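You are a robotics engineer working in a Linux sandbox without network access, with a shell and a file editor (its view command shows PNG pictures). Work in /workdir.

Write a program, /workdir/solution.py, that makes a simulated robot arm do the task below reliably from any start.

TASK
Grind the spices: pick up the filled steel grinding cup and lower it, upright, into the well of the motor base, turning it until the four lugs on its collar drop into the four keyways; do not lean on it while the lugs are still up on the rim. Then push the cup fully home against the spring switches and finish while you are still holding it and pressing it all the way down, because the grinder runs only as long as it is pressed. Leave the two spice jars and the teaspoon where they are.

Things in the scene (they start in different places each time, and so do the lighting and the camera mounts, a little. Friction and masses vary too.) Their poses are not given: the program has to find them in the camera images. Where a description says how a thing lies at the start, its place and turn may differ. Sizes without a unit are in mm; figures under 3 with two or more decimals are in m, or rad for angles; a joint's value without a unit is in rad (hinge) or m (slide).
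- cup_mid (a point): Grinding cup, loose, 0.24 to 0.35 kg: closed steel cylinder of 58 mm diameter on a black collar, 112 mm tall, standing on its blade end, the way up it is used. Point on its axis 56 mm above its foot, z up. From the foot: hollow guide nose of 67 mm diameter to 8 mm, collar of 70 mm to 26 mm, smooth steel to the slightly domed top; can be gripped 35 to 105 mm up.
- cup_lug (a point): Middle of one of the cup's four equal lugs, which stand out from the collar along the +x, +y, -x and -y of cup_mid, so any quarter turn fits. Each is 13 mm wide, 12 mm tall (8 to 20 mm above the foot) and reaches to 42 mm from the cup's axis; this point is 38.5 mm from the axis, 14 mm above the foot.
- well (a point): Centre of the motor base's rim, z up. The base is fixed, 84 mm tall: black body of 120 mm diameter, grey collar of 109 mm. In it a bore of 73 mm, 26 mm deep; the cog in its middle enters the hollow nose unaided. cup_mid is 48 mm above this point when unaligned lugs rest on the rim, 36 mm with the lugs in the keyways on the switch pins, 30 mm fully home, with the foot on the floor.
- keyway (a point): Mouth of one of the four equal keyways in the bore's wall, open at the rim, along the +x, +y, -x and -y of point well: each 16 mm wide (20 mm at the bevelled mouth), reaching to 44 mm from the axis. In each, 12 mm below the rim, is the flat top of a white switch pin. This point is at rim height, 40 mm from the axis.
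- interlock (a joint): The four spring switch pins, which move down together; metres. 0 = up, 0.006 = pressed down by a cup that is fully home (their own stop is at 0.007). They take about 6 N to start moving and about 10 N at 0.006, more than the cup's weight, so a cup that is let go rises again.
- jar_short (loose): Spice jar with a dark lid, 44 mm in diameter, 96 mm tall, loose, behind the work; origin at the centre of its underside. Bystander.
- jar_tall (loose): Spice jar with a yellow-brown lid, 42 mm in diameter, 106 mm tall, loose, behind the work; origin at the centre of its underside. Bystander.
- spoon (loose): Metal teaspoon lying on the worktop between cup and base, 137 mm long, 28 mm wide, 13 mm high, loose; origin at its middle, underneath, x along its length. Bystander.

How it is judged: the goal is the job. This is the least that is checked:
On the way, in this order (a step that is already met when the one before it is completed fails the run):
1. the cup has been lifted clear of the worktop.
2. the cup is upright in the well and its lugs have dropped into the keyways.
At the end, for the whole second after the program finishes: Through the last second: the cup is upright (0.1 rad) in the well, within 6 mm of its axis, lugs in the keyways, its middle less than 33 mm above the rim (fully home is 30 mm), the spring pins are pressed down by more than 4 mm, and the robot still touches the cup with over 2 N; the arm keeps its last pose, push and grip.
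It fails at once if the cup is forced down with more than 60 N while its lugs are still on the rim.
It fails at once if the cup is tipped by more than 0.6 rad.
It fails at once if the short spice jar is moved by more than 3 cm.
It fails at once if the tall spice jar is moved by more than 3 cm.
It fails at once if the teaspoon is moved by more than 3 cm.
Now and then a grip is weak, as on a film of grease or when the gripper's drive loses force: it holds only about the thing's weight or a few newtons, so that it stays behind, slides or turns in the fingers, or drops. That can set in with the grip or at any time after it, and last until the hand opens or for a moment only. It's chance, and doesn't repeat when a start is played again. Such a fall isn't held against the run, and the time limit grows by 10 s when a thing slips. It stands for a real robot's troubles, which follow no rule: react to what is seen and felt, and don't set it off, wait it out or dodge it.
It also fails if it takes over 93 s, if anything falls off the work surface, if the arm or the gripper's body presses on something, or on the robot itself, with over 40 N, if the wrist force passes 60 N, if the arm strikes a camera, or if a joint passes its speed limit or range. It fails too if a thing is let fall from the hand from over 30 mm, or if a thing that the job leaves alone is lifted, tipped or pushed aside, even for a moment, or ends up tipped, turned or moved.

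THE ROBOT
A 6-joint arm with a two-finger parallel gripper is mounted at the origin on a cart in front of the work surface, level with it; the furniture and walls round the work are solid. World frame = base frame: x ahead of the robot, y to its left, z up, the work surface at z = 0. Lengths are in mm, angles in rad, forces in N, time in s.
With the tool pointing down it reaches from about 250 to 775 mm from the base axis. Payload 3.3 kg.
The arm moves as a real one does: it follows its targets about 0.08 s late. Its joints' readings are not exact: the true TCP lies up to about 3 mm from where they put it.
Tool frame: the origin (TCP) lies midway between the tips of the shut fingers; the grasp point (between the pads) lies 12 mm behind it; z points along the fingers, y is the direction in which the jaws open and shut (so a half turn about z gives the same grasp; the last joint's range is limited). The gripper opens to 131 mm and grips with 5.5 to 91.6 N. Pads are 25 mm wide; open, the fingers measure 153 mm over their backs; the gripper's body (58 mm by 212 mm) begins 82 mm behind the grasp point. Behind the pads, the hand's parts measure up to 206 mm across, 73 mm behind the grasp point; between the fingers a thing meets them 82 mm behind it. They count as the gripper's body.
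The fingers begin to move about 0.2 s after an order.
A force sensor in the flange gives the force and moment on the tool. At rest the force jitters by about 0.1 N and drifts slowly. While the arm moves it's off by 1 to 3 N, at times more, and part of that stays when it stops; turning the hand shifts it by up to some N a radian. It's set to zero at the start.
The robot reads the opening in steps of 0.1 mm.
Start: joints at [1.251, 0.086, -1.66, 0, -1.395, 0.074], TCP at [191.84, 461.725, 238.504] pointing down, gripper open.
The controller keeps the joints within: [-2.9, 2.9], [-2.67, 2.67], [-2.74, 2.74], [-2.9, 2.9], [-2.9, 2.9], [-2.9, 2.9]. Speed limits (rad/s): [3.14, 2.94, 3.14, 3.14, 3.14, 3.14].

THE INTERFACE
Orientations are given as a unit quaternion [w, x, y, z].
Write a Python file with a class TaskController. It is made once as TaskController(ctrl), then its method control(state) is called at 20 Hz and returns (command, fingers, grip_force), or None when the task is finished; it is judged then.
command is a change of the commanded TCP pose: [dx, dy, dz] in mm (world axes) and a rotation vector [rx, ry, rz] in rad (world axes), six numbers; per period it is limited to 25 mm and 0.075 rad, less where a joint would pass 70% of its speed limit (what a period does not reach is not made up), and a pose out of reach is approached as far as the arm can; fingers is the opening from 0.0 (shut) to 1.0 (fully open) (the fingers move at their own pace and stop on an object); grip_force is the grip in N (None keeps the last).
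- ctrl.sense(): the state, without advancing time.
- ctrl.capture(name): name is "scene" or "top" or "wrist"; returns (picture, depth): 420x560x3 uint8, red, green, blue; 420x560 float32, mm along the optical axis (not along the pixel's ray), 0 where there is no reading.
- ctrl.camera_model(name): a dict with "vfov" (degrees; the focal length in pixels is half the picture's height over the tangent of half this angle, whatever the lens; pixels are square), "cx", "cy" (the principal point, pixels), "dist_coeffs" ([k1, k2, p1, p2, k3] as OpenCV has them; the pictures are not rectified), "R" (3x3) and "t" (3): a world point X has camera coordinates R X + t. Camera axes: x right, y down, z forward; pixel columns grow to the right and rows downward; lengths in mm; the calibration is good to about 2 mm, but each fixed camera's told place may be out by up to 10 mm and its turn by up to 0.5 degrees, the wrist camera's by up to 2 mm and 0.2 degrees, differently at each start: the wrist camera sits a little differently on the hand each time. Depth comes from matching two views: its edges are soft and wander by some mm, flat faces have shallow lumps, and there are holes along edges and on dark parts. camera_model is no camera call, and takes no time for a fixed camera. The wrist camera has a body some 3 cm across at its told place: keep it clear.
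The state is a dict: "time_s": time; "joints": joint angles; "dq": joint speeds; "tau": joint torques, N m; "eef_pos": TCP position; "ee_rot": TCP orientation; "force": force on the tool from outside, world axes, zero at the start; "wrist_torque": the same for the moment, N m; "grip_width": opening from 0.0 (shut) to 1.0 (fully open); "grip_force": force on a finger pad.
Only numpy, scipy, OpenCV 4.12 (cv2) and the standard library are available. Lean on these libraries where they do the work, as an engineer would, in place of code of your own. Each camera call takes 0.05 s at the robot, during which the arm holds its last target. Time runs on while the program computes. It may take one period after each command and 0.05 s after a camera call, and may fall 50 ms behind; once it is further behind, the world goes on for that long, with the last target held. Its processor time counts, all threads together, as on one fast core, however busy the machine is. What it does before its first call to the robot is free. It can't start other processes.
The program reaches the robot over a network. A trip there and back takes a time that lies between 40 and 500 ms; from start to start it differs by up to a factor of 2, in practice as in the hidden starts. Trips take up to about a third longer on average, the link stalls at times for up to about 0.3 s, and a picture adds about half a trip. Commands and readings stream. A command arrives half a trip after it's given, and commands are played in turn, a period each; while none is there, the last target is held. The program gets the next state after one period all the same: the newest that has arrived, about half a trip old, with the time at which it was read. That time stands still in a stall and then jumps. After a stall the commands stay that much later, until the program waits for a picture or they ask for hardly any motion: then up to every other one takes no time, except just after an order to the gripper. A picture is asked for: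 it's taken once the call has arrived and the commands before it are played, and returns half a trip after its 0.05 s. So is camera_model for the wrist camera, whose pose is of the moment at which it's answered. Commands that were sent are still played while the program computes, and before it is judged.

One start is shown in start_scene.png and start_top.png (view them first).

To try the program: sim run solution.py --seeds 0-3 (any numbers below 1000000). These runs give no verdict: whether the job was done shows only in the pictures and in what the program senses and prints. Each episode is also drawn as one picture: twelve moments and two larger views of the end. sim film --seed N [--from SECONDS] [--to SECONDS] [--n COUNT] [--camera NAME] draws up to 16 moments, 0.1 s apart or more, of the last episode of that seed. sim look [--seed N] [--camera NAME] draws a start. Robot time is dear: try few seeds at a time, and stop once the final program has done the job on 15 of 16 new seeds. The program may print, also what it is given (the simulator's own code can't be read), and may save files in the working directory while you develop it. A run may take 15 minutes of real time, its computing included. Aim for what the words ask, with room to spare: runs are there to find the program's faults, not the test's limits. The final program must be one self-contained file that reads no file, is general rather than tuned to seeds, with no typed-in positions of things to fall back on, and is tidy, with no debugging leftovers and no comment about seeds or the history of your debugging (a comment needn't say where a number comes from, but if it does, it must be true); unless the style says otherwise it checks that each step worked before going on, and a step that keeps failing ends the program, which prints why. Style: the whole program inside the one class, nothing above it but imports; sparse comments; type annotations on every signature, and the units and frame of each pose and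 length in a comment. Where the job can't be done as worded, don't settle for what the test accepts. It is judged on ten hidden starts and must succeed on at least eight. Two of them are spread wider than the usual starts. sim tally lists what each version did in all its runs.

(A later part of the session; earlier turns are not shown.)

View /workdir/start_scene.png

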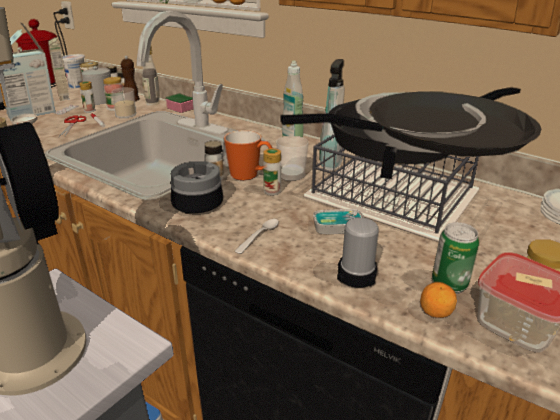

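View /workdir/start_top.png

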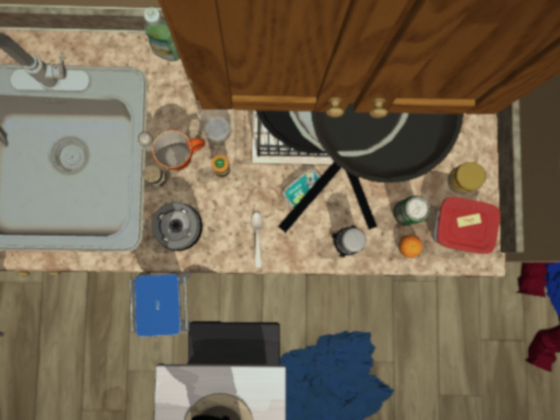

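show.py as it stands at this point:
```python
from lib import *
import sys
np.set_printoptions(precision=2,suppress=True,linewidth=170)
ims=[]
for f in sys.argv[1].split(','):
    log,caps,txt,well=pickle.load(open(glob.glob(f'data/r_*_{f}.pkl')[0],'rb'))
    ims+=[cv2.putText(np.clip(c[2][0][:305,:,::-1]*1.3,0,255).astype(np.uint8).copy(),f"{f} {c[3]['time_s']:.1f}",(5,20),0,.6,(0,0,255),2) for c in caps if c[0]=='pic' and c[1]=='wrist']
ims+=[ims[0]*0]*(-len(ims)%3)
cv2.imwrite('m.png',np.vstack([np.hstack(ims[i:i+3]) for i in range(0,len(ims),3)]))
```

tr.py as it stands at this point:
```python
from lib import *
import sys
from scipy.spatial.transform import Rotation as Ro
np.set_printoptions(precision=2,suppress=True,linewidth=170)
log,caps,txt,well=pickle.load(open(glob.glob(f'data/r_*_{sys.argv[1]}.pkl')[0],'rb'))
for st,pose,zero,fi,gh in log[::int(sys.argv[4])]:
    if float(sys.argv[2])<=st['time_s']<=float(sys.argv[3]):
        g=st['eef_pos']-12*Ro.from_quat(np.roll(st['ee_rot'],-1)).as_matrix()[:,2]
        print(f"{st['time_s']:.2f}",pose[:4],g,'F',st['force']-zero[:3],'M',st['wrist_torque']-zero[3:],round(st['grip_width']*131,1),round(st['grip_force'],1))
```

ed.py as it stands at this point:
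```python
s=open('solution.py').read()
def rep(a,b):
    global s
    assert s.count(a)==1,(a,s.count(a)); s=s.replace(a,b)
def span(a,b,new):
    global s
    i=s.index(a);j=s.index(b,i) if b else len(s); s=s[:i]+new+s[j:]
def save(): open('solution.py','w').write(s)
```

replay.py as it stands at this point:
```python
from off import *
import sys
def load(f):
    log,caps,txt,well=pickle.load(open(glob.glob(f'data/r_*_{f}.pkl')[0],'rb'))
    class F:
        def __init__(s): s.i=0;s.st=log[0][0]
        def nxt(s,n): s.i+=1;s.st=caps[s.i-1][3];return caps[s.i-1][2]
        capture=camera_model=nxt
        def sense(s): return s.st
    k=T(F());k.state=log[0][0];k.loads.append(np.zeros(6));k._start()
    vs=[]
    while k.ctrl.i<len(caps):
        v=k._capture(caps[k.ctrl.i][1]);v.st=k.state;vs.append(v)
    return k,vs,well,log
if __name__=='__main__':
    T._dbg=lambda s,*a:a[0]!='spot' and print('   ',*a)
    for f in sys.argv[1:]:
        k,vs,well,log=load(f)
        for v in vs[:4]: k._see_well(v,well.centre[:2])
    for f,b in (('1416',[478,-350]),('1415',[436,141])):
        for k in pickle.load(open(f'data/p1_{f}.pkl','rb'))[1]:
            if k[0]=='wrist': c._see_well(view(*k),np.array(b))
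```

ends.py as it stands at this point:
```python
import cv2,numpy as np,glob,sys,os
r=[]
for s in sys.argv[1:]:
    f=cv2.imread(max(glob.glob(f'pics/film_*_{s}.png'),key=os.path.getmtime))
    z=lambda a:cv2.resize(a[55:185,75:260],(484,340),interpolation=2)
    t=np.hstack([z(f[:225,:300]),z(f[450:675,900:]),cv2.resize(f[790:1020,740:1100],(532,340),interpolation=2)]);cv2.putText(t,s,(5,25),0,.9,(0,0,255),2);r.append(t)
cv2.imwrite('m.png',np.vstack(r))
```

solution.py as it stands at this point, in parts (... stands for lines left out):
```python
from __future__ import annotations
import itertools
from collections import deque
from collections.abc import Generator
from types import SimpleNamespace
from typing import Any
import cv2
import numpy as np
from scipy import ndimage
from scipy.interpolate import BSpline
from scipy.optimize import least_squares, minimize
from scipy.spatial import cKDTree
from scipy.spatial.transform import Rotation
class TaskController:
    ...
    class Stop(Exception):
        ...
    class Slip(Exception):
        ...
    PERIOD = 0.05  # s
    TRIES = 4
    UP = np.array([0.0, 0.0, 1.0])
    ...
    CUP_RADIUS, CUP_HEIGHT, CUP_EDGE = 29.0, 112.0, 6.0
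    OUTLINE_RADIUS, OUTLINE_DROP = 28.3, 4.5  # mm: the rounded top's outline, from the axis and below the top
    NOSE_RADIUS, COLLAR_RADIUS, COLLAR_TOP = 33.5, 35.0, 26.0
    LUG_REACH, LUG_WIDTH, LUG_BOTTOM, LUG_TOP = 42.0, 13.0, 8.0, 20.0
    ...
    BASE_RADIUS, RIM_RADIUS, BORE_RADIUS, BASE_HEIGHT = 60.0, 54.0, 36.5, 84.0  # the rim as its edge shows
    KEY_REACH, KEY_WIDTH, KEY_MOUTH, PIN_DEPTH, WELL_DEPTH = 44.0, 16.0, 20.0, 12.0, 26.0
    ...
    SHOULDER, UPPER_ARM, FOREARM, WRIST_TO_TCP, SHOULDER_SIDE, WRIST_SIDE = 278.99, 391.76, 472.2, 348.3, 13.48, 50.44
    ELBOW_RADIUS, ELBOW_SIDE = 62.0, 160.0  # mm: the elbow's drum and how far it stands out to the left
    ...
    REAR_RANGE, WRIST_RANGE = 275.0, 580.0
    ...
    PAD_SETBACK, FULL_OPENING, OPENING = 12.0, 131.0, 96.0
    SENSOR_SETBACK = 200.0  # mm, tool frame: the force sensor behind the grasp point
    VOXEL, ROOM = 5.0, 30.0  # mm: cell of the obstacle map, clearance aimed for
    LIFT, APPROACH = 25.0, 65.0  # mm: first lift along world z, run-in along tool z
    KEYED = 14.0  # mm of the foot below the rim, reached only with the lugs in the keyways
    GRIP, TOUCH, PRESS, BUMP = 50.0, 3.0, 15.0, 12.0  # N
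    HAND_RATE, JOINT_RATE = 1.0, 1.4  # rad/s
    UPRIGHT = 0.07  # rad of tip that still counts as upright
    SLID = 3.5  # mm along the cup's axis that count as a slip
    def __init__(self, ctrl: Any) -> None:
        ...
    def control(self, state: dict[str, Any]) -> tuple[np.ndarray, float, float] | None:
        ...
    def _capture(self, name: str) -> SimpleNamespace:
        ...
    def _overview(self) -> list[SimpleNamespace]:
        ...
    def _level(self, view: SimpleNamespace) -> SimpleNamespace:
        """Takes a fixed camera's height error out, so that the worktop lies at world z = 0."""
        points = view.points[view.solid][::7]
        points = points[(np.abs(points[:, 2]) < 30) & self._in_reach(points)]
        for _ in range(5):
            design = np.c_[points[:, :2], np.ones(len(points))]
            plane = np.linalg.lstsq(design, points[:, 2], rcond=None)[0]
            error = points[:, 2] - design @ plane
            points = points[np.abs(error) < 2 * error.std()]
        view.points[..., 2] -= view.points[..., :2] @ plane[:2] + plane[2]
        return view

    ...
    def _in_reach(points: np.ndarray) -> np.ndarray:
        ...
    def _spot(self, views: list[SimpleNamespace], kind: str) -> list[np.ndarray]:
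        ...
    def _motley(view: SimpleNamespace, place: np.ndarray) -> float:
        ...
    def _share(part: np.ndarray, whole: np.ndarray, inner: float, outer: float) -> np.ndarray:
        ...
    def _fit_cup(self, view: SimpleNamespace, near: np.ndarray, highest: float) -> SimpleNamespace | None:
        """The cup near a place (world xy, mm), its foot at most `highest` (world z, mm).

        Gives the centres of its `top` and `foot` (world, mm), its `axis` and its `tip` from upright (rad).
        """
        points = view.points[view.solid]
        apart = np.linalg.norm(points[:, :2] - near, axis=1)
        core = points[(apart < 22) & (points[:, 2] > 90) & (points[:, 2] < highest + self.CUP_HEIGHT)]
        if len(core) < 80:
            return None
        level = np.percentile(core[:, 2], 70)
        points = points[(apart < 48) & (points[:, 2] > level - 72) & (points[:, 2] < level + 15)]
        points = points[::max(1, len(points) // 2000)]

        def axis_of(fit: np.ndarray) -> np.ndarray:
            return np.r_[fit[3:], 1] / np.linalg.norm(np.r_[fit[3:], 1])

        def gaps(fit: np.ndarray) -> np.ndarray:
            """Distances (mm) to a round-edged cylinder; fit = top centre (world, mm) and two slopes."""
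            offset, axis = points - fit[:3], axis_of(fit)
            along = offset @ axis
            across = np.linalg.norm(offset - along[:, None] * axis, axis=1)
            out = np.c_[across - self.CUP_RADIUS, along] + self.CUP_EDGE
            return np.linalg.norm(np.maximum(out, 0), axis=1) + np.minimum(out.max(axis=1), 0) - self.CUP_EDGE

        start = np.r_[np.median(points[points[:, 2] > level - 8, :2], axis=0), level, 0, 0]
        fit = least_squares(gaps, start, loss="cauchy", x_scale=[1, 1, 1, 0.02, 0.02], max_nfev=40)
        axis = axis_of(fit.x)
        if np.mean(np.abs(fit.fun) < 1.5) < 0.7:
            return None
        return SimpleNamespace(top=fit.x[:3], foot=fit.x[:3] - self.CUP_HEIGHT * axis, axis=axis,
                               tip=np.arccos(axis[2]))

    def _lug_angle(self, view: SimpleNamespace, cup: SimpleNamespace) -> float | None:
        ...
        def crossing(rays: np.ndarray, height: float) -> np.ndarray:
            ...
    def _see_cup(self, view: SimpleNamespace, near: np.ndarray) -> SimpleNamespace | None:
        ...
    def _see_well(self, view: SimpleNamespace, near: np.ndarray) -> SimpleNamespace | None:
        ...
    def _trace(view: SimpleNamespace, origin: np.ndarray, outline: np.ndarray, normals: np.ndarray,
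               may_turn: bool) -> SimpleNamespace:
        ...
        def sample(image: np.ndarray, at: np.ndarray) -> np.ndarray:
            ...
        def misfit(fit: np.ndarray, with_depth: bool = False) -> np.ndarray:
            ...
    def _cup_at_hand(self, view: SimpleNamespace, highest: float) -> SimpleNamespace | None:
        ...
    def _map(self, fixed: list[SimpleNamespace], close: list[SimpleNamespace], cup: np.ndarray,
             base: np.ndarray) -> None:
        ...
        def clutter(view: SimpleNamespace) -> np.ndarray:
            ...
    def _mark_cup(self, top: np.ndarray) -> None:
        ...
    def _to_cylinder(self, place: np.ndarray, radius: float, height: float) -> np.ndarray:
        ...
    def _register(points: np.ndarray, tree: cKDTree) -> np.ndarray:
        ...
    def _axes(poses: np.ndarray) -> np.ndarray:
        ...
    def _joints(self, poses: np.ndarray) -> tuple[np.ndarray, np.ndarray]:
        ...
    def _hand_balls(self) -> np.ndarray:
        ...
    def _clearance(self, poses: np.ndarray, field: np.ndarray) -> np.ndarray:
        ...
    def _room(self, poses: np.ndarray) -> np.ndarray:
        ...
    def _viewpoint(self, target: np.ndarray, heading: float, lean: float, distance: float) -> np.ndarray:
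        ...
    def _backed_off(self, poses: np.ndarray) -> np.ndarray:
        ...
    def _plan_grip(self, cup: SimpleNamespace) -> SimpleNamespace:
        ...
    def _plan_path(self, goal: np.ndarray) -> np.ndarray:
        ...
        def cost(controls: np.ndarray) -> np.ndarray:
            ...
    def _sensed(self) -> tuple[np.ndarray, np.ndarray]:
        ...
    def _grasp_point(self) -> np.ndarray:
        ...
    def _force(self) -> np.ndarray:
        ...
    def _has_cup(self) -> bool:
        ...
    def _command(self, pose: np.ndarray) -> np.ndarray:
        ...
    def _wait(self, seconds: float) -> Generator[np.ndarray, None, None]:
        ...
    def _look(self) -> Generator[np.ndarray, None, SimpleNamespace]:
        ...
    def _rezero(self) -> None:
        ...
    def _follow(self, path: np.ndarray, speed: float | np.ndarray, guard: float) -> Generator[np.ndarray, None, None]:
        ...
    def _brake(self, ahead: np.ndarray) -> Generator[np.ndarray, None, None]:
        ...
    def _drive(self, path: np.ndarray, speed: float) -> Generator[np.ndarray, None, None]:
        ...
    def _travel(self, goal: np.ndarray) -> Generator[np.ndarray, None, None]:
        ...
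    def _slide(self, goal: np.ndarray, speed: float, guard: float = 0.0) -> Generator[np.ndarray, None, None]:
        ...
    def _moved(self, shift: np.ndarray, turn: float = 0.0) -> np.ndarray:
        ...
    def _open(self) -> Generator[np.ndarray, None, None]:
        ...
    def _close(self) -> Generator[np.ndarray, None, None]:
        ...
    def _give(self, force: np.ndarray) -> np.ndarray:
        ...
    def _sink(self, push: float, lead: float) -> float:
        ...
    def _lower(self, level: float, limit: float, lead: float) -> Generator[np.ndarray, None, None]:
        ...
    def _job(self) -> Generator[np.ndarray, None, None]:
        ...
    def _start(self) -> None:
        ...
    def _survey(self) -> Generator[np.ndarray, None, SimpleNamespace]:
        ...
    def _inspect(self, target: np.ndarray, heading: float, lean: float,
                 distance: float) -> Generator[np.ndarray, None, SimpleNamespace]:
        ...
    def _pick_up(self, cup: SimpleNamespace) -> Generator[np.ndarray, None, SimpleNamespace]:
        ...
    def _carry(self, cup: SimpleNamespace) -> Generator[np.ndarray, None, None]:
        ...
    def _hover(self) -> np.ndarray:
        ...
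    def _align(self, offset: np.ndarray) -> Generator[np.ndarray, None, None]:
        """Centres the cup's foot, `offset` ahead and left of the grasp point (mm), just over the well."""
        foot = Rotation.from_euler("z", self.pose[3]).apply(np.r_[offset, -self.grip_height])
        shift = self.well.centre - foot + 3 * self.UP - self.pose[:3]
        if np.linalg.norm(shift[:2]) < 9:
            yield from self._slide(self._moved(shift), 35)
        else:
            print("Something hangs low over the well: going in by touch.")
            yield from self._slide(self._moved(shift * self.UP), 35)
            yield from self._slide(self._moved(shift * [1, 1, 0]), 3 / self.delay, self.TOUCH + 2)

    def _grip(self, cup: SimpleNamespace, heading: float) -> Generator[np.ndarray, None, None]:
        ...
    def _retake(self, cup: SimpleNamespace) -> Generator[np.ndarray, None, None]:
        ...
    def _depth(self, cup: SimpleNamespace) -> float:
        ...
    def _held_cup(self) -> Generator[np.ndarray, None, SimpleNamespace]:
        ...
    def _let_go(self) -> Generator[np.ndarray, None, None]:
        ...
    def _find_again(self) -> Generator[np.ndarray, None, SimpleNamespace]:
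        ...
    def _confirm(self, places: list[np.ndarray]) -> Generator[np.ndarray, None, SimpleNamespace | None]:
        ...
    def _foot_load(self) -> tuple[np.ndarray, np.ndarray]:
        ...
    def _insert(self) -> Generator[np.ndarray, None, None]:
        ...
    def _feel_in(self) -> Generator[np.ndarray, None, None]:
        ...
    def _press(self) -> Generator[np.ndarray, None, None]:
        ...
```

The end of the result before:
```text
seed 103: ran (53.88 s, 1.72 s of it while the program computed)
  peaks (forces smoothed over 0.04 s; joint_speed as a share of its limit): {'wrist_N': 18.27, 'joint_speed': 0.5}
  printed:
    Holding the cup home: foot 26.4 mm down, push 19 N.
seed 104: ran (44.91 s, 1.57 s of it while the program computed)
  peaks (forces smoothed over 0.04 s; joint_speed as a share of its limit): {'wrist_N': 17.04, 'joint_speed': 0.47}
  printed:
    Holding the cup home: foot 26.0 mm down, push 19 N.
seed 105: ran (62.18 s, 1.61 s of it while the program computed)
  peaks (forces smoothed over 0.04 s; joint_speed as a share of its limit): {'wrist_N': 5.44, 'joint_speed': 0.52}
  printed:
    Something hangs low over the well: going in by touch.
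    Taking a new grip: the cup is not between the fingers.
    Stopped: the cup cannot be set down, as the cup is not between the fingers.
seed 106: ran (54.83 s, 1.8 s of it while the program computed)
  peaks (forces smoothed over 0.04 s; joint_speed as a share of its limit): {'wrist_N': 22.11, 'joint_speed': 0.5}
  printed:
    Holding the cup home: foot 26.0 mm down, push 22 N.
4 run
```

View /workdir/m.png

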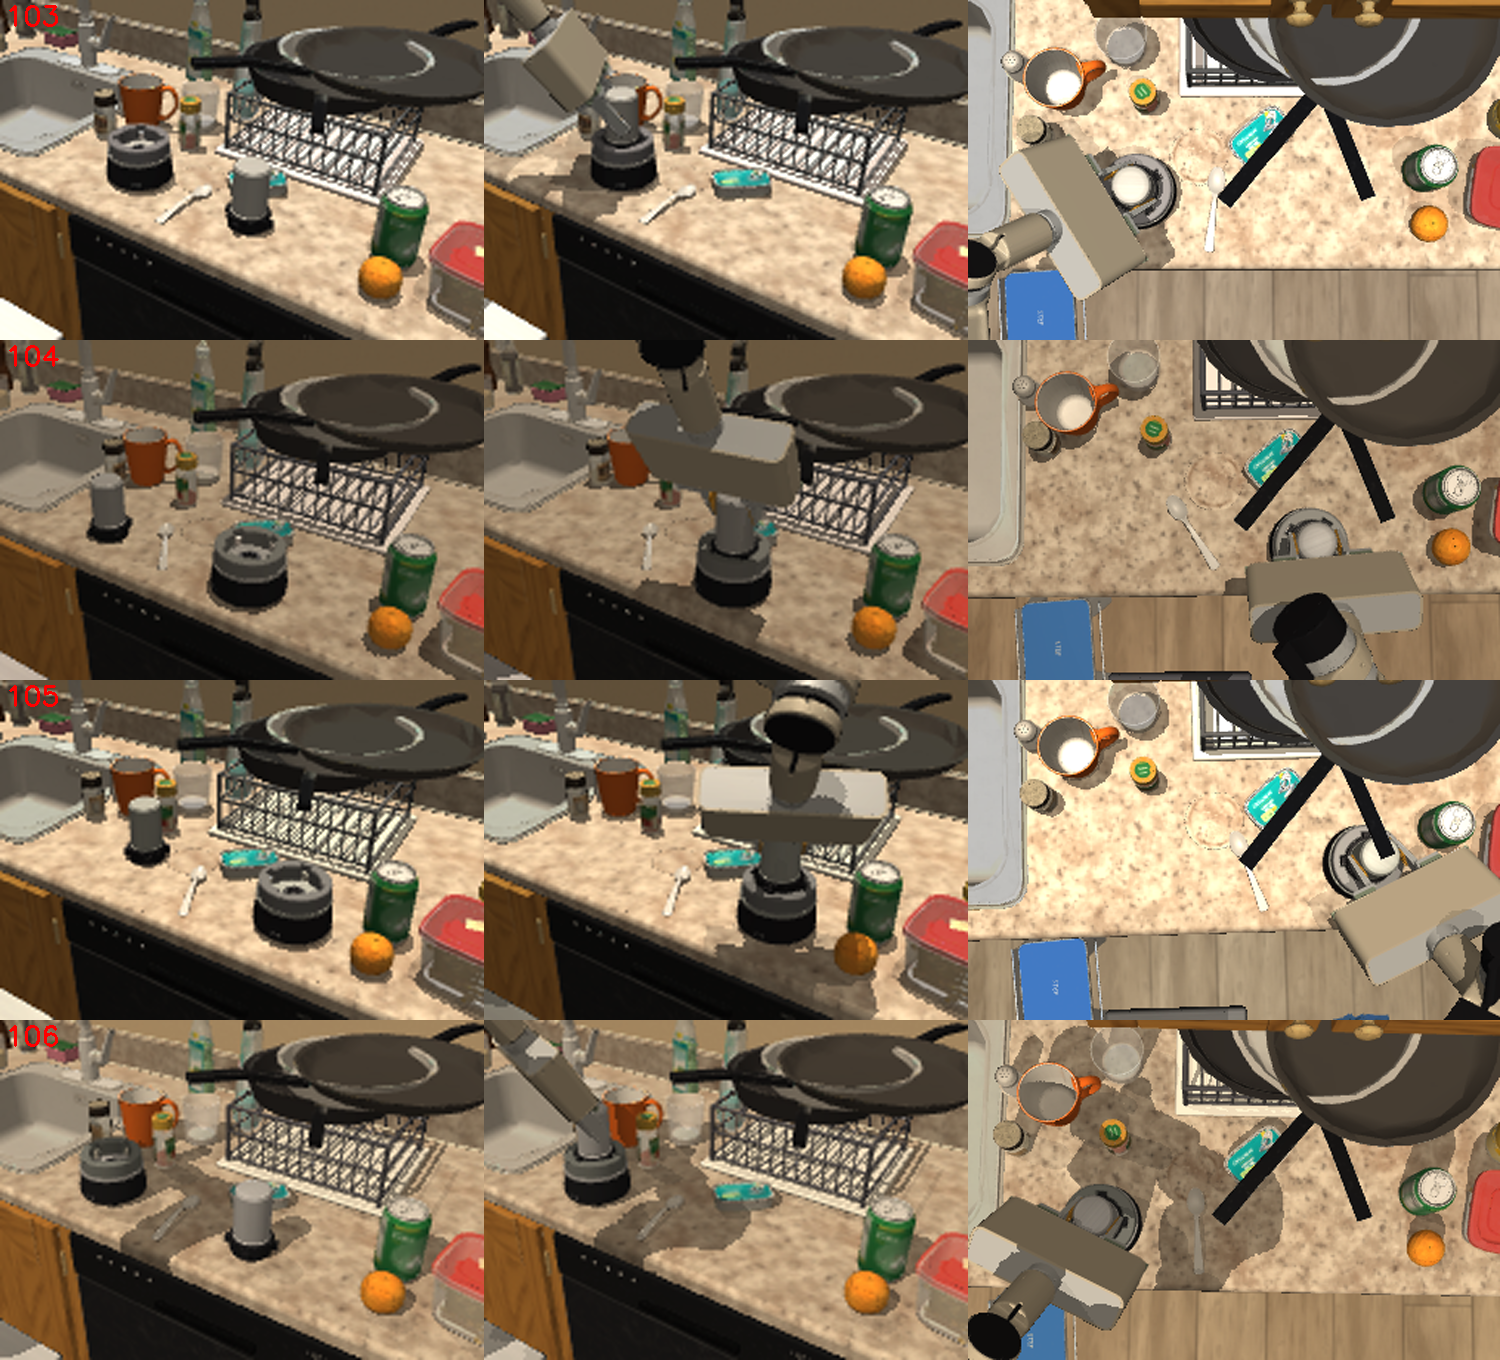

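```bash
cd /workdir; cat solution.py devtail.py > dev.py; sim run dev.py --seeds 105 | tee out.txt; id=$(grep -o '_[0-9]*\.pkl' out.txt | tr -dc 0-9); echo $id > id.txt; python3 show.py $id; python3 tr.py $id 20 63 20 | cut -c1-90
```

View /workdir/m.png

```text
seed 105: ran (68.1 s, 1.71 s of it while the program computed)
  peaks (forces smoothed over 0.04 s; joint_speed as a share of its limit): {'wrist_N': 10.51, 'joint_speed': 0.49}
  printed:
    Something hangs low over the well: going in by touch.
    Taking a new grip: the cup is not between the fingers.
    Stopped: the cup cannot be set down, as the cup is not between the fingers.
    /workdir/data/r_20776_2962.pkl delay 0.7
seed 105 drawn, picture: /workdir/pics/film_40_105.png
1 run
20.66 [528.29 -24.26  85.87  -0.59] [528.52 -24.79  61.59] F [ 0.07  0.18 -3.51] M [0.3  0
22.59 [517.69 -23.21 123.29  -0.61] [528.77 -24.69  87.09] F [0.27 0.14 0.02] M [0.01 0.01
23.59 [ 447.92 -149.93  178.04   -0.57] [507.5  -32.87 153.26] F [ 0.76  2.05 -0.04] M [ 0
24.59 [ 436.21 -187.73  188.75   -0.32] [ 442.64 -166.23  183.09] F [-0.03 -0.39 -0.31] M 
25.59 [ 438.9  -200.5   209.98    0.17] [ 436.73 -187.34  191.65] F [-0.67 -0.23 -0.13] M 
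27.39 [ 430.31 -227.4   206.11    0.19] [ 430.33 -227.36  206.61] F [ 0.07 -0.21  0.04] M 
28.54 [ 428.59 -288.91  187.06    0.28] [ 445.56 -240.73  201.49] F [ 1.64  0.11 -0.36] M 
30.35 [ 430.34 -304.21  174.01    0.3 ] [ 430.3  -304.2   174.94] F [-0.15 -0.03  0.02] M 
31.35 [ 431.31 -304.66  154.6     0.3 ] [ 430.57 -304.42  162.29] F [-0.09 -0.19 -0.24] M 
32.35 [ 435.18 -306.48  154.6     0.3 ] [ 431.69 -305.96  154.28] F [-0.05 -0.4   0.2 ] M 
33.35 [ 439.05 -308.29  154.6     0.3 ] [ 436.63 -307.22  154.78] F [-0.14  0.13  0.34] M 
34.35 [ 442.92 -310.11  154.6     0.3 ] [ 440.53 -309.02  154.81] F [ 0.12 -0.06  0.11] M 
35.35 [ 446.78 -311.92  154.6     0.3 ] [ 444.33 -310.86  154.76] F [-0.23 -0.45  0.03] M 
36.35 [ 450.65 -313.74  154.6     0.3 ] [ 448.26 -312.65  154.79] F [ 0.01 -0.44 -0.43] M 
37.35 [ 454.52 -315.55  154.6     0.3 ] [ 452.11 -314.48  154.78] F [ 0.14 -0.69  0.05] M 
38.34 [ 458.39 -317.37  154.6     0.3 ] [ 455.93 -316.27  154.75] F [ 0.02 -0.71 -0.13] M 
39.35 [ 462.26 -319.18  154.6     0.3 ] [ 459.83 -318.12  154.76] F [-0.18 -0.4   0.23] M 
40.35 [ 466.13 -321.    154.6     0.3 ] [ 463.71 -319.92  154.77] F [ 0.04 -0.46 -0.06] M 
41.34 [ 470.   -322.81  154.6     0.3 ] [ 467.57 -321.74  154.82] F [-0.4  -0.21  0.02] M 
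42.35 [ 473.86 -324.62  154.6     0.3 ] [ 471.4  -323.54  154.73] F [-0.19 -0.16  0.12] M 
43.35 [ 477.73 -326.44  154.6     0.3 ] [ 475.31 -325.36  154.77] F [-0.14 -0.17 -0.32] M 
44.35 [ 481.6  -328.25  154.6     0.3 ] [ 478.83 -327.04  154.74] F [-0.24 -0.31  0.21] M 
45.34 [ 485.47 -330.07  154.6     0.3 ] [ 482.75 -328.82  154.81] F [-0.07 -0.11  0.19] M 
46.35 [ 486.71 -330.65  154.6     0.3 ] [ 486.62 -330.65  154.8 ] F [ 0.14 -0.76  0.14] M 
47.34 [ 486.71 -330.65  152.81    0.3 ] [ 486.83 -330.98  154.56] F [ 0.14  0.49 -0.25] M 
48.34 [ 486.71 -330.65  150.81    0.3 ] [ 487.24 -331.23  152.94] F [-0.21  0.44  0.33] M 
49.35 [ 486.71 -330.65  148.82    0.3 ] [ 486.88 -330.52  150.21] F [ 0.29  0.27 -0.02] M 
50.35 [ 486.73 -330.6   146.98    0.3 ] [ 487.21 -330.41  148.69] F [0.25 1.31 3.89] M [ 0
51.33 [ 487.56 -329.52  147.92    0.3 ] [ 487.68 -330.38  148.13] F [ 1.82  3.17 10.78] M 
52.35 [ 488.45 -328.3   150.09    0.3 ] [ 487.69 -330.54  148.09] F [ 2.79  2.63 12.45] M 
53.33 [ 489.23 -327.4   151.28    0.3 ] [ 487.85 -328.59  149.2 ] F [ 0.2   0.37 -0.07] M 
54.33 [ 489.23 -327.4   149.28    0.3 ] [ 489.02 -327.48  151.13] F [-0.2   0.3  -0.53] M 
55.35 [ 489.23 -327.4   147.69    0.3 ] [ 489.38 -326.98  149.41] F [0.17 0.66 0.03] M [-0
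56.34 [ 489.23 -327.4   145.69    0.3 ] [ 489.51 -327.34  147.26] F [0.35 0.13 0.25] M [-0
57.33 [ 489.23 -327.4   144.4     0.3 ] [ 489.52 -327.19  145.26] F [ 1.05 -0.06  0.73] M 
58.34 [ 489.23 -327.4   143.4     0.3 ] [ 489.29 -327.54  144.26] F [1.06 0.26 0.72] M [-0
59.35 [ 489.23 -327.4   142.41    0.3 ] [ 489.27 -327.51  143.22] F [ 1.21 -0.49  1.07] M 
60.35 [ 489.26 -327.41  141.47    0.3 ] [ 489.29 -327.45  142.23] F [ 1.52 -0.9   1.41] M 
61.34 [ 489.3  -327.44  139.97    0.3 ] [ 489.36 -327.43  141.32] F [ 1.41 -0.57  1.42] M 
62.34 [ 489.39 -327.51  138.05    0.3 ] [ 489.43 -327.88  139.7 ] F [ 2.6  -2.29  3.02] M
```

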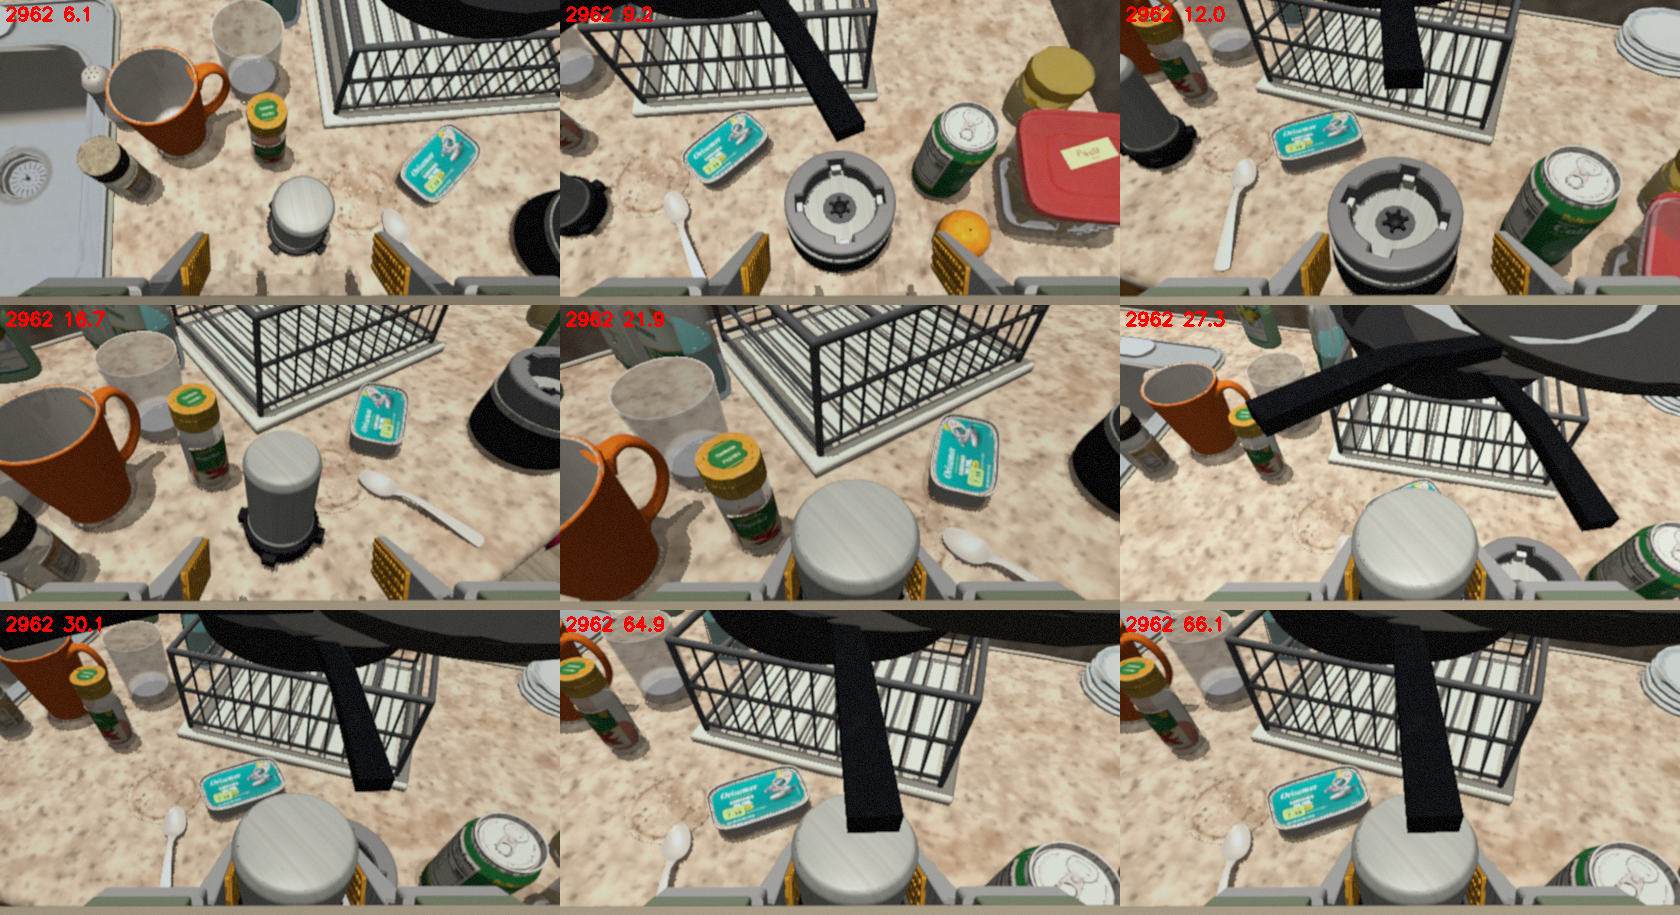

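```bash
cd /workdir; python3 - <<'E'
from ed import *
span("""        points = view.points[view.solid]
        apart = np.linalg.norm(points[:, :2] - near""","        points = points[::max(1, len(points) // 2000)]",'''        points, light = view.points[view.solid], view.rgb[view.solid][:, 1]
        apart = np.linalg.norm(points[:, :2] - near, axis=1)
        core = (apart < 22) & (points[:, 2] > 90) & (points[:, 2] < highest + self.CUP_HEIGHT)
        if core.sum() < 80:
            return None
        steel = light >= 0.3 * np.percentile(light[core], 75)
        level = np.percentile(points[core & steel, 2], 65)
        points = points[steel & (apart < 48) & (points[:, 2] > level - 72) & (points[:, 2] < level + 8)]
''')
save()
E
cat > o5.py <<'E'
from replay import *
import solution
ls=solution.least_squares
def spy(*a,**k):
    r=ls(*a,**k);spy.s=np.mean(abs(r.fun)<1.5);return r
solution.least_squares=spy
for f in sorted(glob.glob('data/r_*')):
    f=f.split('_')[-1][:-4]
    if f=='2489':continue
    k,vs,well,log=load(f);o=[];place=k._spot(k.fixed,'cup')[0]
    for v in (vs[0],vs[3]):
        cu=k._see_cup(v,place);o.append(f'{spy.s:.2f}/{cu.tip:.3f}')
    for v in vs[4:]:
        if abs(v.st['grip_width']*131-58)>2:continue
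        k.state=v.st;g=k._grasp_point();tool=k._sensed()[1];k.pose=np.r_[g,np.arctan2(tool[0,1],-tool[1,1]),0]
        cu=k._cup_at_hand(v,g[2]-35);o.append(f'{spy.s:.2f}/{cu.tip:.3f}' if cu else 'NONE')
        if f=='2962':print('   ',v.st['time_s'],cu.offset,g[2]-cu.foot[2],cu.top,well.centre)
    print(f,*o)
v=vs[-1];col=slice(300,325)
for r in range(200,228,2):
    ok=v.seen[r,col];print(r,v.rgb[r,col].mean().round(),np.median(v.points[r,col][ok],0) if ok.any() else None, (v.eye+v.rays[r,312]*100).round(1))
print(v.eye)
E
python3 o5.py; python3 tr.py 2962 23.5 29.5 3 | cut -c1-125
```

```text
1787 0.92/0.012 0.96/0.011 0.96/0.025 0.96/0.023 0.96/0.037
1786 0.95/0.013 0.97/0.012 0.98/0.013 0.98/0.012 0.97/0.008
1943 0.94/0.006 0.95/0.003 0.97/0.013 0.97/0.009 0.97/0.014 0.97/0.008 0.97/0.013
1942 0.93/0.007 0.96/0.009 0.97/0.020 0.97/0.017 0.97/0.018 0.96/0.021 0.97/0.021 0.97/0.027 0.97/0.012 0.96/0.012 0.97/0.023 0.96/0.015 0.97/0.016 0.97/0.019
1945 0.95/0.017 0.97/0.013 0.98/0.014 0.98/0.013 0.98/0.018 0.98/0.014 0.98/0.006 0.98/0.009 0.98/0.009 0.98/0.006
1941 0.92/0.013 0.96/0.006 0.97/0.016 0.97/0.022 0.96/0.018 0.97/0.021 0.97/0.017 0.97/0.019 0.97/0.011 0.96/0.014 0.97/0.013
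2182 0.94/0.015 0.95/0.006 0.97/0.018 0.97/0.017 0.97/0.019 0.96/0.018
2185 0.95/0.007 0.97/0.008 0.97/0.010 0.97/0.017 0.97/0.018 0.97/0.017
2186 0.95/0.010 0.96/0.016 0.98/0.004 0.98/0.005 0.97/0.014 0.97/0.002
2187 0.93/0.009 0.96/0.005 0.97/0.013 0.96/0.017 0.96/0.030 0.97/0.005 0.97/0.008
2320 0.93/0.010 0.97/0.008 0.97/0.013
2324 0.93/0.003 0.95/0.007 0.96/0.014 0.97/0.006 0.96/0.005 0.96/0.007
2325 0.93/0.004 0.98/0.015 0.98/0.006 0.98/0.010 0.98/0.006 0.98/0.006
2322 0.94/0.021 0.97/0.013 0.97/0.007 0.98/0.008 0.97/0.007 0.98/0.006
2447 0.93/0.009 0.96/0.012 0.98/0.016 0.96/0.020 0.96/0.015 0.96/0.020 0.96/0.018
2468 0.95/0.007 0.96/0.011 0.96/0.020 0.97/0.003 0.97/0.017 0.96/0.021 0.97/0.015
2515 0.94/0.005 0.96/0.009 0.96/0.008 0.97/0.014 0.96/0.007 0.97/0.013 0.96/0.006 0.97/0.018 0.97/0.009 0.96/0.015
2628 0.94/0.006 0.97/0.007 0.98/0.009 0.97/0.011 0.97/0.025 0.95/0.012 0.97/0.023 0.97/0.012
2650 0.94/0.005 0.97/0.009 0.96/0.015 0.97/0.010 0.97/0.014 0.96/0.014 0.96/0.014 0.96/0.012 0.97/0.014
2671 0.93/0.016 0.95/0.009 0.96/0.011 0.96/0.007 0.97/0.012 0.95/0.017 0.97/0.023 0.96/0.018 0.97/0.018
    21.9 [-2.733 -1.428] 62.92866955459161 [525.432 -24.435 135.917] [ 483.003 -332.964   84.53 ]
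    27.2583 [-4.32  -1.076] 67.08343969649496 [ 426.302 -228.939  251.377] [ 483.003 -332.964   84.53 ]
    30.0917 [-4.942 -1.104] 67.06278030431389 [ 425.892 -306.706  219.858] [ 483.003 -332.964   84.53 ]
    64.9167 [-5.064 -1.338] 66.9369647210365 [ 485.283 -330.65   180.169] [ 483.003 -332.964   84.53 ]
    66.1417 [-4.88  -1.374] 67.03133161547743 [ 485.468 -330.648  180.079] [ 483.003 -332.964   84.53 ]
2962 0.94/0.014 0.98/0.007 0.98/0.004 0.98/0.040 0.97/0.040 0.98/0.028 0.98/0.032
200 14.0 [ 482.355 -336.36   208.764] [ 473.4 -337.3  222. ]
202 15.0 [ 481.739 -336.734  208.464] [ 472.9 -337.5  221.7]
204 16.0 [ 481.243 -337.585  208.715] [ 472.4 -337.6  221.4]
206 10.0 [ 480.865 -337.91   207.945] [ 471.9 -337.8  221. ]
208 6.0 [ 480.868 -337.866  206.843] [ 471.5 -337.9  220.7]
210 7.0 [ 480.59  -337.297  205.712] [ 471.  -338.1  220.4]
212 6.0 [ 480.068 -336.609  205.   ] [ 470.5 -338.2  220. ]
214 6.0 [ 480.476 -337.543  203.301] [ 470.  -338.4  219.7]
216 6.0 [ 480.456 -337.679  202.077] [ 469.5 -338.5  219.4]
218 6.0 [ 480.2   -337.663  200.808] [ 469.  -338.7  219. ]
220 6.0 [ 480.206 -337.422  199.189] [ 468.5 -338.8  218.7]
222 83.0 [ 482.157 -337.813  194.15 ] [ 468.  -339.   218.4]
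224 142.0 [ 488.142 -337.412  181.509] [ 467.5 -339.1  218. ]
226 143.0 [ 488.52  -337.504  180.497] [ 467.  -339.3  217.7]
[ 416.474 -343.507  304.764]
23.64 [ 446.02 -154.88  178.83   -0.55] [503.83 -37.43 158.6 ] F [0.67 0.91 1.4 ] M [ 0.08 -0.09  0.06] 57.4 37.8
23.78 [ 441.89 -166.22  181.07   -0.5 ] [491.17 -58.05 169.47] F [-0.11 -0.34  0.78] M [-0.01 -0.04 -0.05] 57.4 37.8
23.94 [ 439.54 -173.44  182.91   -0.46] [478.42 -83.22 175.25] F [ 0.88 -0.28  0.47] M [ 0.07 -0.05  0.02] 57.4 37.8
24.07 [ 438.11 -178.36  184.47   -0.43] [ 468.07 -105.86  176.77] F [-1.19 -0.1   0.16] M [ 0.02 -0.01 -0.02] 57.4 37.8
24.24 [ 437.22 -181.96  185.85   -0.39] [ 456.93 -131.19  178.31] F [0.11 0.11 1.07] M [-0.01 -0.01 -0.03] 57.4 37.8
24.39 [ 436.64 -184.77  187.11   -0.36] [ 449.21 -149.71  180.51] F [ 0.35 -1.18 -0.29] M [-0.05  0.04 -0.03] 57.4 37.8
24.54 [ 436.29 -187.05  188.33   -0.33] [ 443.98 -163.02  182.69] F [ 0.27  0.81 -0.3 ] M [-0.12  0.04 -0.05] 57.4 37.8
24.68 [ 436.11 -189.    189.58   -0.3 ] [ 439.53 -170.68  181.81] F [-0.6  -0.55 -0.2 ] M [-0.17  0.06 -0.02] 57.4 37.8
24.84 [ 436.11 -190.74  190.94   -0.26] [ 436.34 -175.87  180.91] F [-0.23 -0.33 -0.56] M [-0.19  0.1  -0.01] 57.4 37.8
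24.99 [ 436.33 -192.32  192.53   -0.22] [ 435.59 -179.23  182.33] F [-0.44 -0.42  0.08] M [-0.23  0.09 -0.02] 57.3 37.8
25.13 [ 436.92 -193.72  194.58   -0.16] [ 435.24 -181.48  183.62] F [-0.12 -0.28 -0.24] M [-0.26  0.14 -0.04] 57.1 50.0
25.29 [ 437.8  -195.29  197.42   -0.09] [ 436.8  -183.84  188.09] F [-0.98 -0.75  0.33] M [-0.33  0.09 -0.03] 57.1 50.0
25.43 [ 438.85 -197.54  201.91    0.02] [ 436.78 -185.65  190.32] F [-1.    0.24 -0.14] M [-0.36  0.12 -0.03] 57.1 50.0
25.59 [ 438.9  -200.5   209.98    0.17] [ 436.73 -187.34  191.65] F [-0.67 -0.23 -0.13] M [-0.38  0.15 -0.03] 57.1 50.0
25.73 [ 434.35 -200.49  216.05    0.19] [ 436.91 -188.74  193.13] F [ 0.06 -0.69  0.82] M [-0.44  0.17 -0.01] 57.1 50.0
25.88 [ 430.87 -217.32  210.34    0.18] [ 437.32 -189.95  194.94] F [-0.31 -0.31 -0.28] M [-0.49  0.18 -0.03] 57.1 50.0
26.04 [ 430.33 -226.89  206.32    0.18] [ 438.23 -191.41  197.97] F [-0.97  0.38  0.03] M [-0.59  0.18 -0.03] 57.1 50.0
26.19 [ 430.31 -227.4   206.11    0.19] [ 439.08 -193.08  202.01] F [-1.37 -0.08 -0.67] M [-0.69  0.22 -0.01] 57.1 50.0
26.33 [ 430.31 -227.4   206.11    0.19] [ 439.6  -195.69  208.58] F [ 0.43 -0.91 -0.41] M [-0.87  0.17  0.01] 57.1 50.0
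27.31 [ 430.31 -227.4   206.11    0.19] [ 430.35 -227.22  206.55] F [-0.87 -0.54  0.21] M [-1.01  0.14 -0.04] 57.1 50.0
27.59 [ 430.87 -227.72  206.02    0.19] [ 430.27 -227.44  206.1 ] F [ 0.39  0.02 -0.27] M [ 0.01  0.01 -0.  ] 57.1 50.0
27.74 [ 436.56 -231.1   205.05    0.19] [ 430.28 -227.44  205.98] F [ 0.12  0.01 -0.02] M [-0.01 -0.01  0.  ] 57.1 50.0
27.89 [ 445.13 -238.51  202.68    0.21] [ 430.28 -227.45  205.96] F [-0.02  0.12  0.1 ] M [-0.  0. -0.] 57.1 50.0
28.04 [ 441.88 -246.56  200.36    0.23] [ 430.28 -227.44  205.95] F [0.02 0.1  0.15] M [ 0.   -0.01  0.  ] 57.1 50.0
28.18 [ 435.34 -261.17  198.93    0.26] [ 430.52 -227.56  205.59] F [-0.3  -0.01 -0.16] M [ 0.04 -0.    0.03] 57.1 50.0
28.32 [ 429.33 -269.95  198.68    0.26] [ 433.71 -230.76  205.1 ] F [-0.39 -0.02  0.79] M [0.02 0.04 0.03] 57.1 50.0
28.49 [ 428.31 -284.49  190.13    0.28] [ 443.97 -239.53  202.75] F [ 1.64 -0.86 -0.06] M [-0.13 -0.09 -0.14] 57.1 50.0
28.63 [ 429.29 -296.05  181.88    0.29] [ 443.86 -243.08  199.45] F [ 0.74  1.3  -0.04] M [ 0.03 -0.03  0.08] 57.1 50.0
28.79 [ 430.11 -302.56  177.01    0.3 ] [ 437.48 -257.58  198.52] F [-0.05 -0.3   0.43] M [-0.15  0.01 -0.05] 57.1 50.0
28.94 [ 430.34 -304.21  175.76    0.3 ] [ 431.21 -268.63  198.28] F [-0.26 -0.35  1.35] M [-0.06 -0.02  0.04] 57.1 50.0
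29.09 [ 430.34 -304.21  175.76    0.3 ] [ 428.13 -280.99  193.03] F [-0.51 -0.91  1.32] M [-0.1  -0.06 -0.  ] 57.1 50.0
29.23 [ 430.34 -304.21  175.76    0.3 ] [ 428.12 -293.45  182.94] F [ 0.13 -0.68  0.33] M [-0.18 -0.   -0.04] 57.1 50.0
```

```bash
cd /workdir; sed -i 's|3 / self.delay, self.TOUCH + 2|4.5 / self.delay, self.TOUCH + 2|' solution.py; sim run solution.py --seeds 105 | grep -v drawn; sim run solution.py --seeds 200-203 | grep -v drawn; python3 ends.py 105 200 201 202 203
```

View /workdir/m.png

```text
seed 105: ran (99.82 s, 1.96 s of it while the program computed)
  peaks (forces smoothed over 0.04 s; joint_speed as a share of its limit): {'wrist_N': 19.81, 'joint_speed': 0.46}
  printed:
    Taking a new grip: the cup did not come up with the hand.
    Something hangs low over the well: going in by touch.
    Taking a new grip: the cup does not stay fully home.
    Holding the cup home: foot 26.1 mm down, push 17 N.
1 run
seed 200: ran (61.06 s, 1.6 s of it while the program computed)
  peaks (forces smoothed over 0.04 s; joint_speed as a share of its limit): {'wrist_N': 19.4, 'joint_speed': 0.47}
  printed:
    Taking a new grip: the cup does not stay fully home.
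    Holding the cup home: foot 26.6 mm down, push 18 N.
seed 201: ran (55.93 s, 1.74 s of it while the program computed)
  peaks (forces smoothed over 0.04 s; joint_speed as a share of its limit): {'wrist_N': 18.01, 'joint_speed': 0.5}
  printed:
    Something hangs low over the well: going in by touch.
    Holding the cup home: foot 25.1 mm down, push 19 N.
seed 202: ran (44.36 s, 1.7 s of it while the program computed)
  peaks (forces smoothed over 0.04 s; joint_speed as a share of its limit): {'wrist_N': 17.33, 'joint_speed': 0.44}
  printed:
    Holding the cup home: foot 26.7 mm down, push 20 N.
seed 203: ran (56.48 s, 1.72 s of it while the program computed)
  peaks (forces smoothed over 0.04 s; joint_speed as a share of its limit): {'wrist_N': 22.28, 'joint_speed': 0.46}
  printed:
    Holding the cup home: foot 26.9 mm down, push 23 N.
4 run
```

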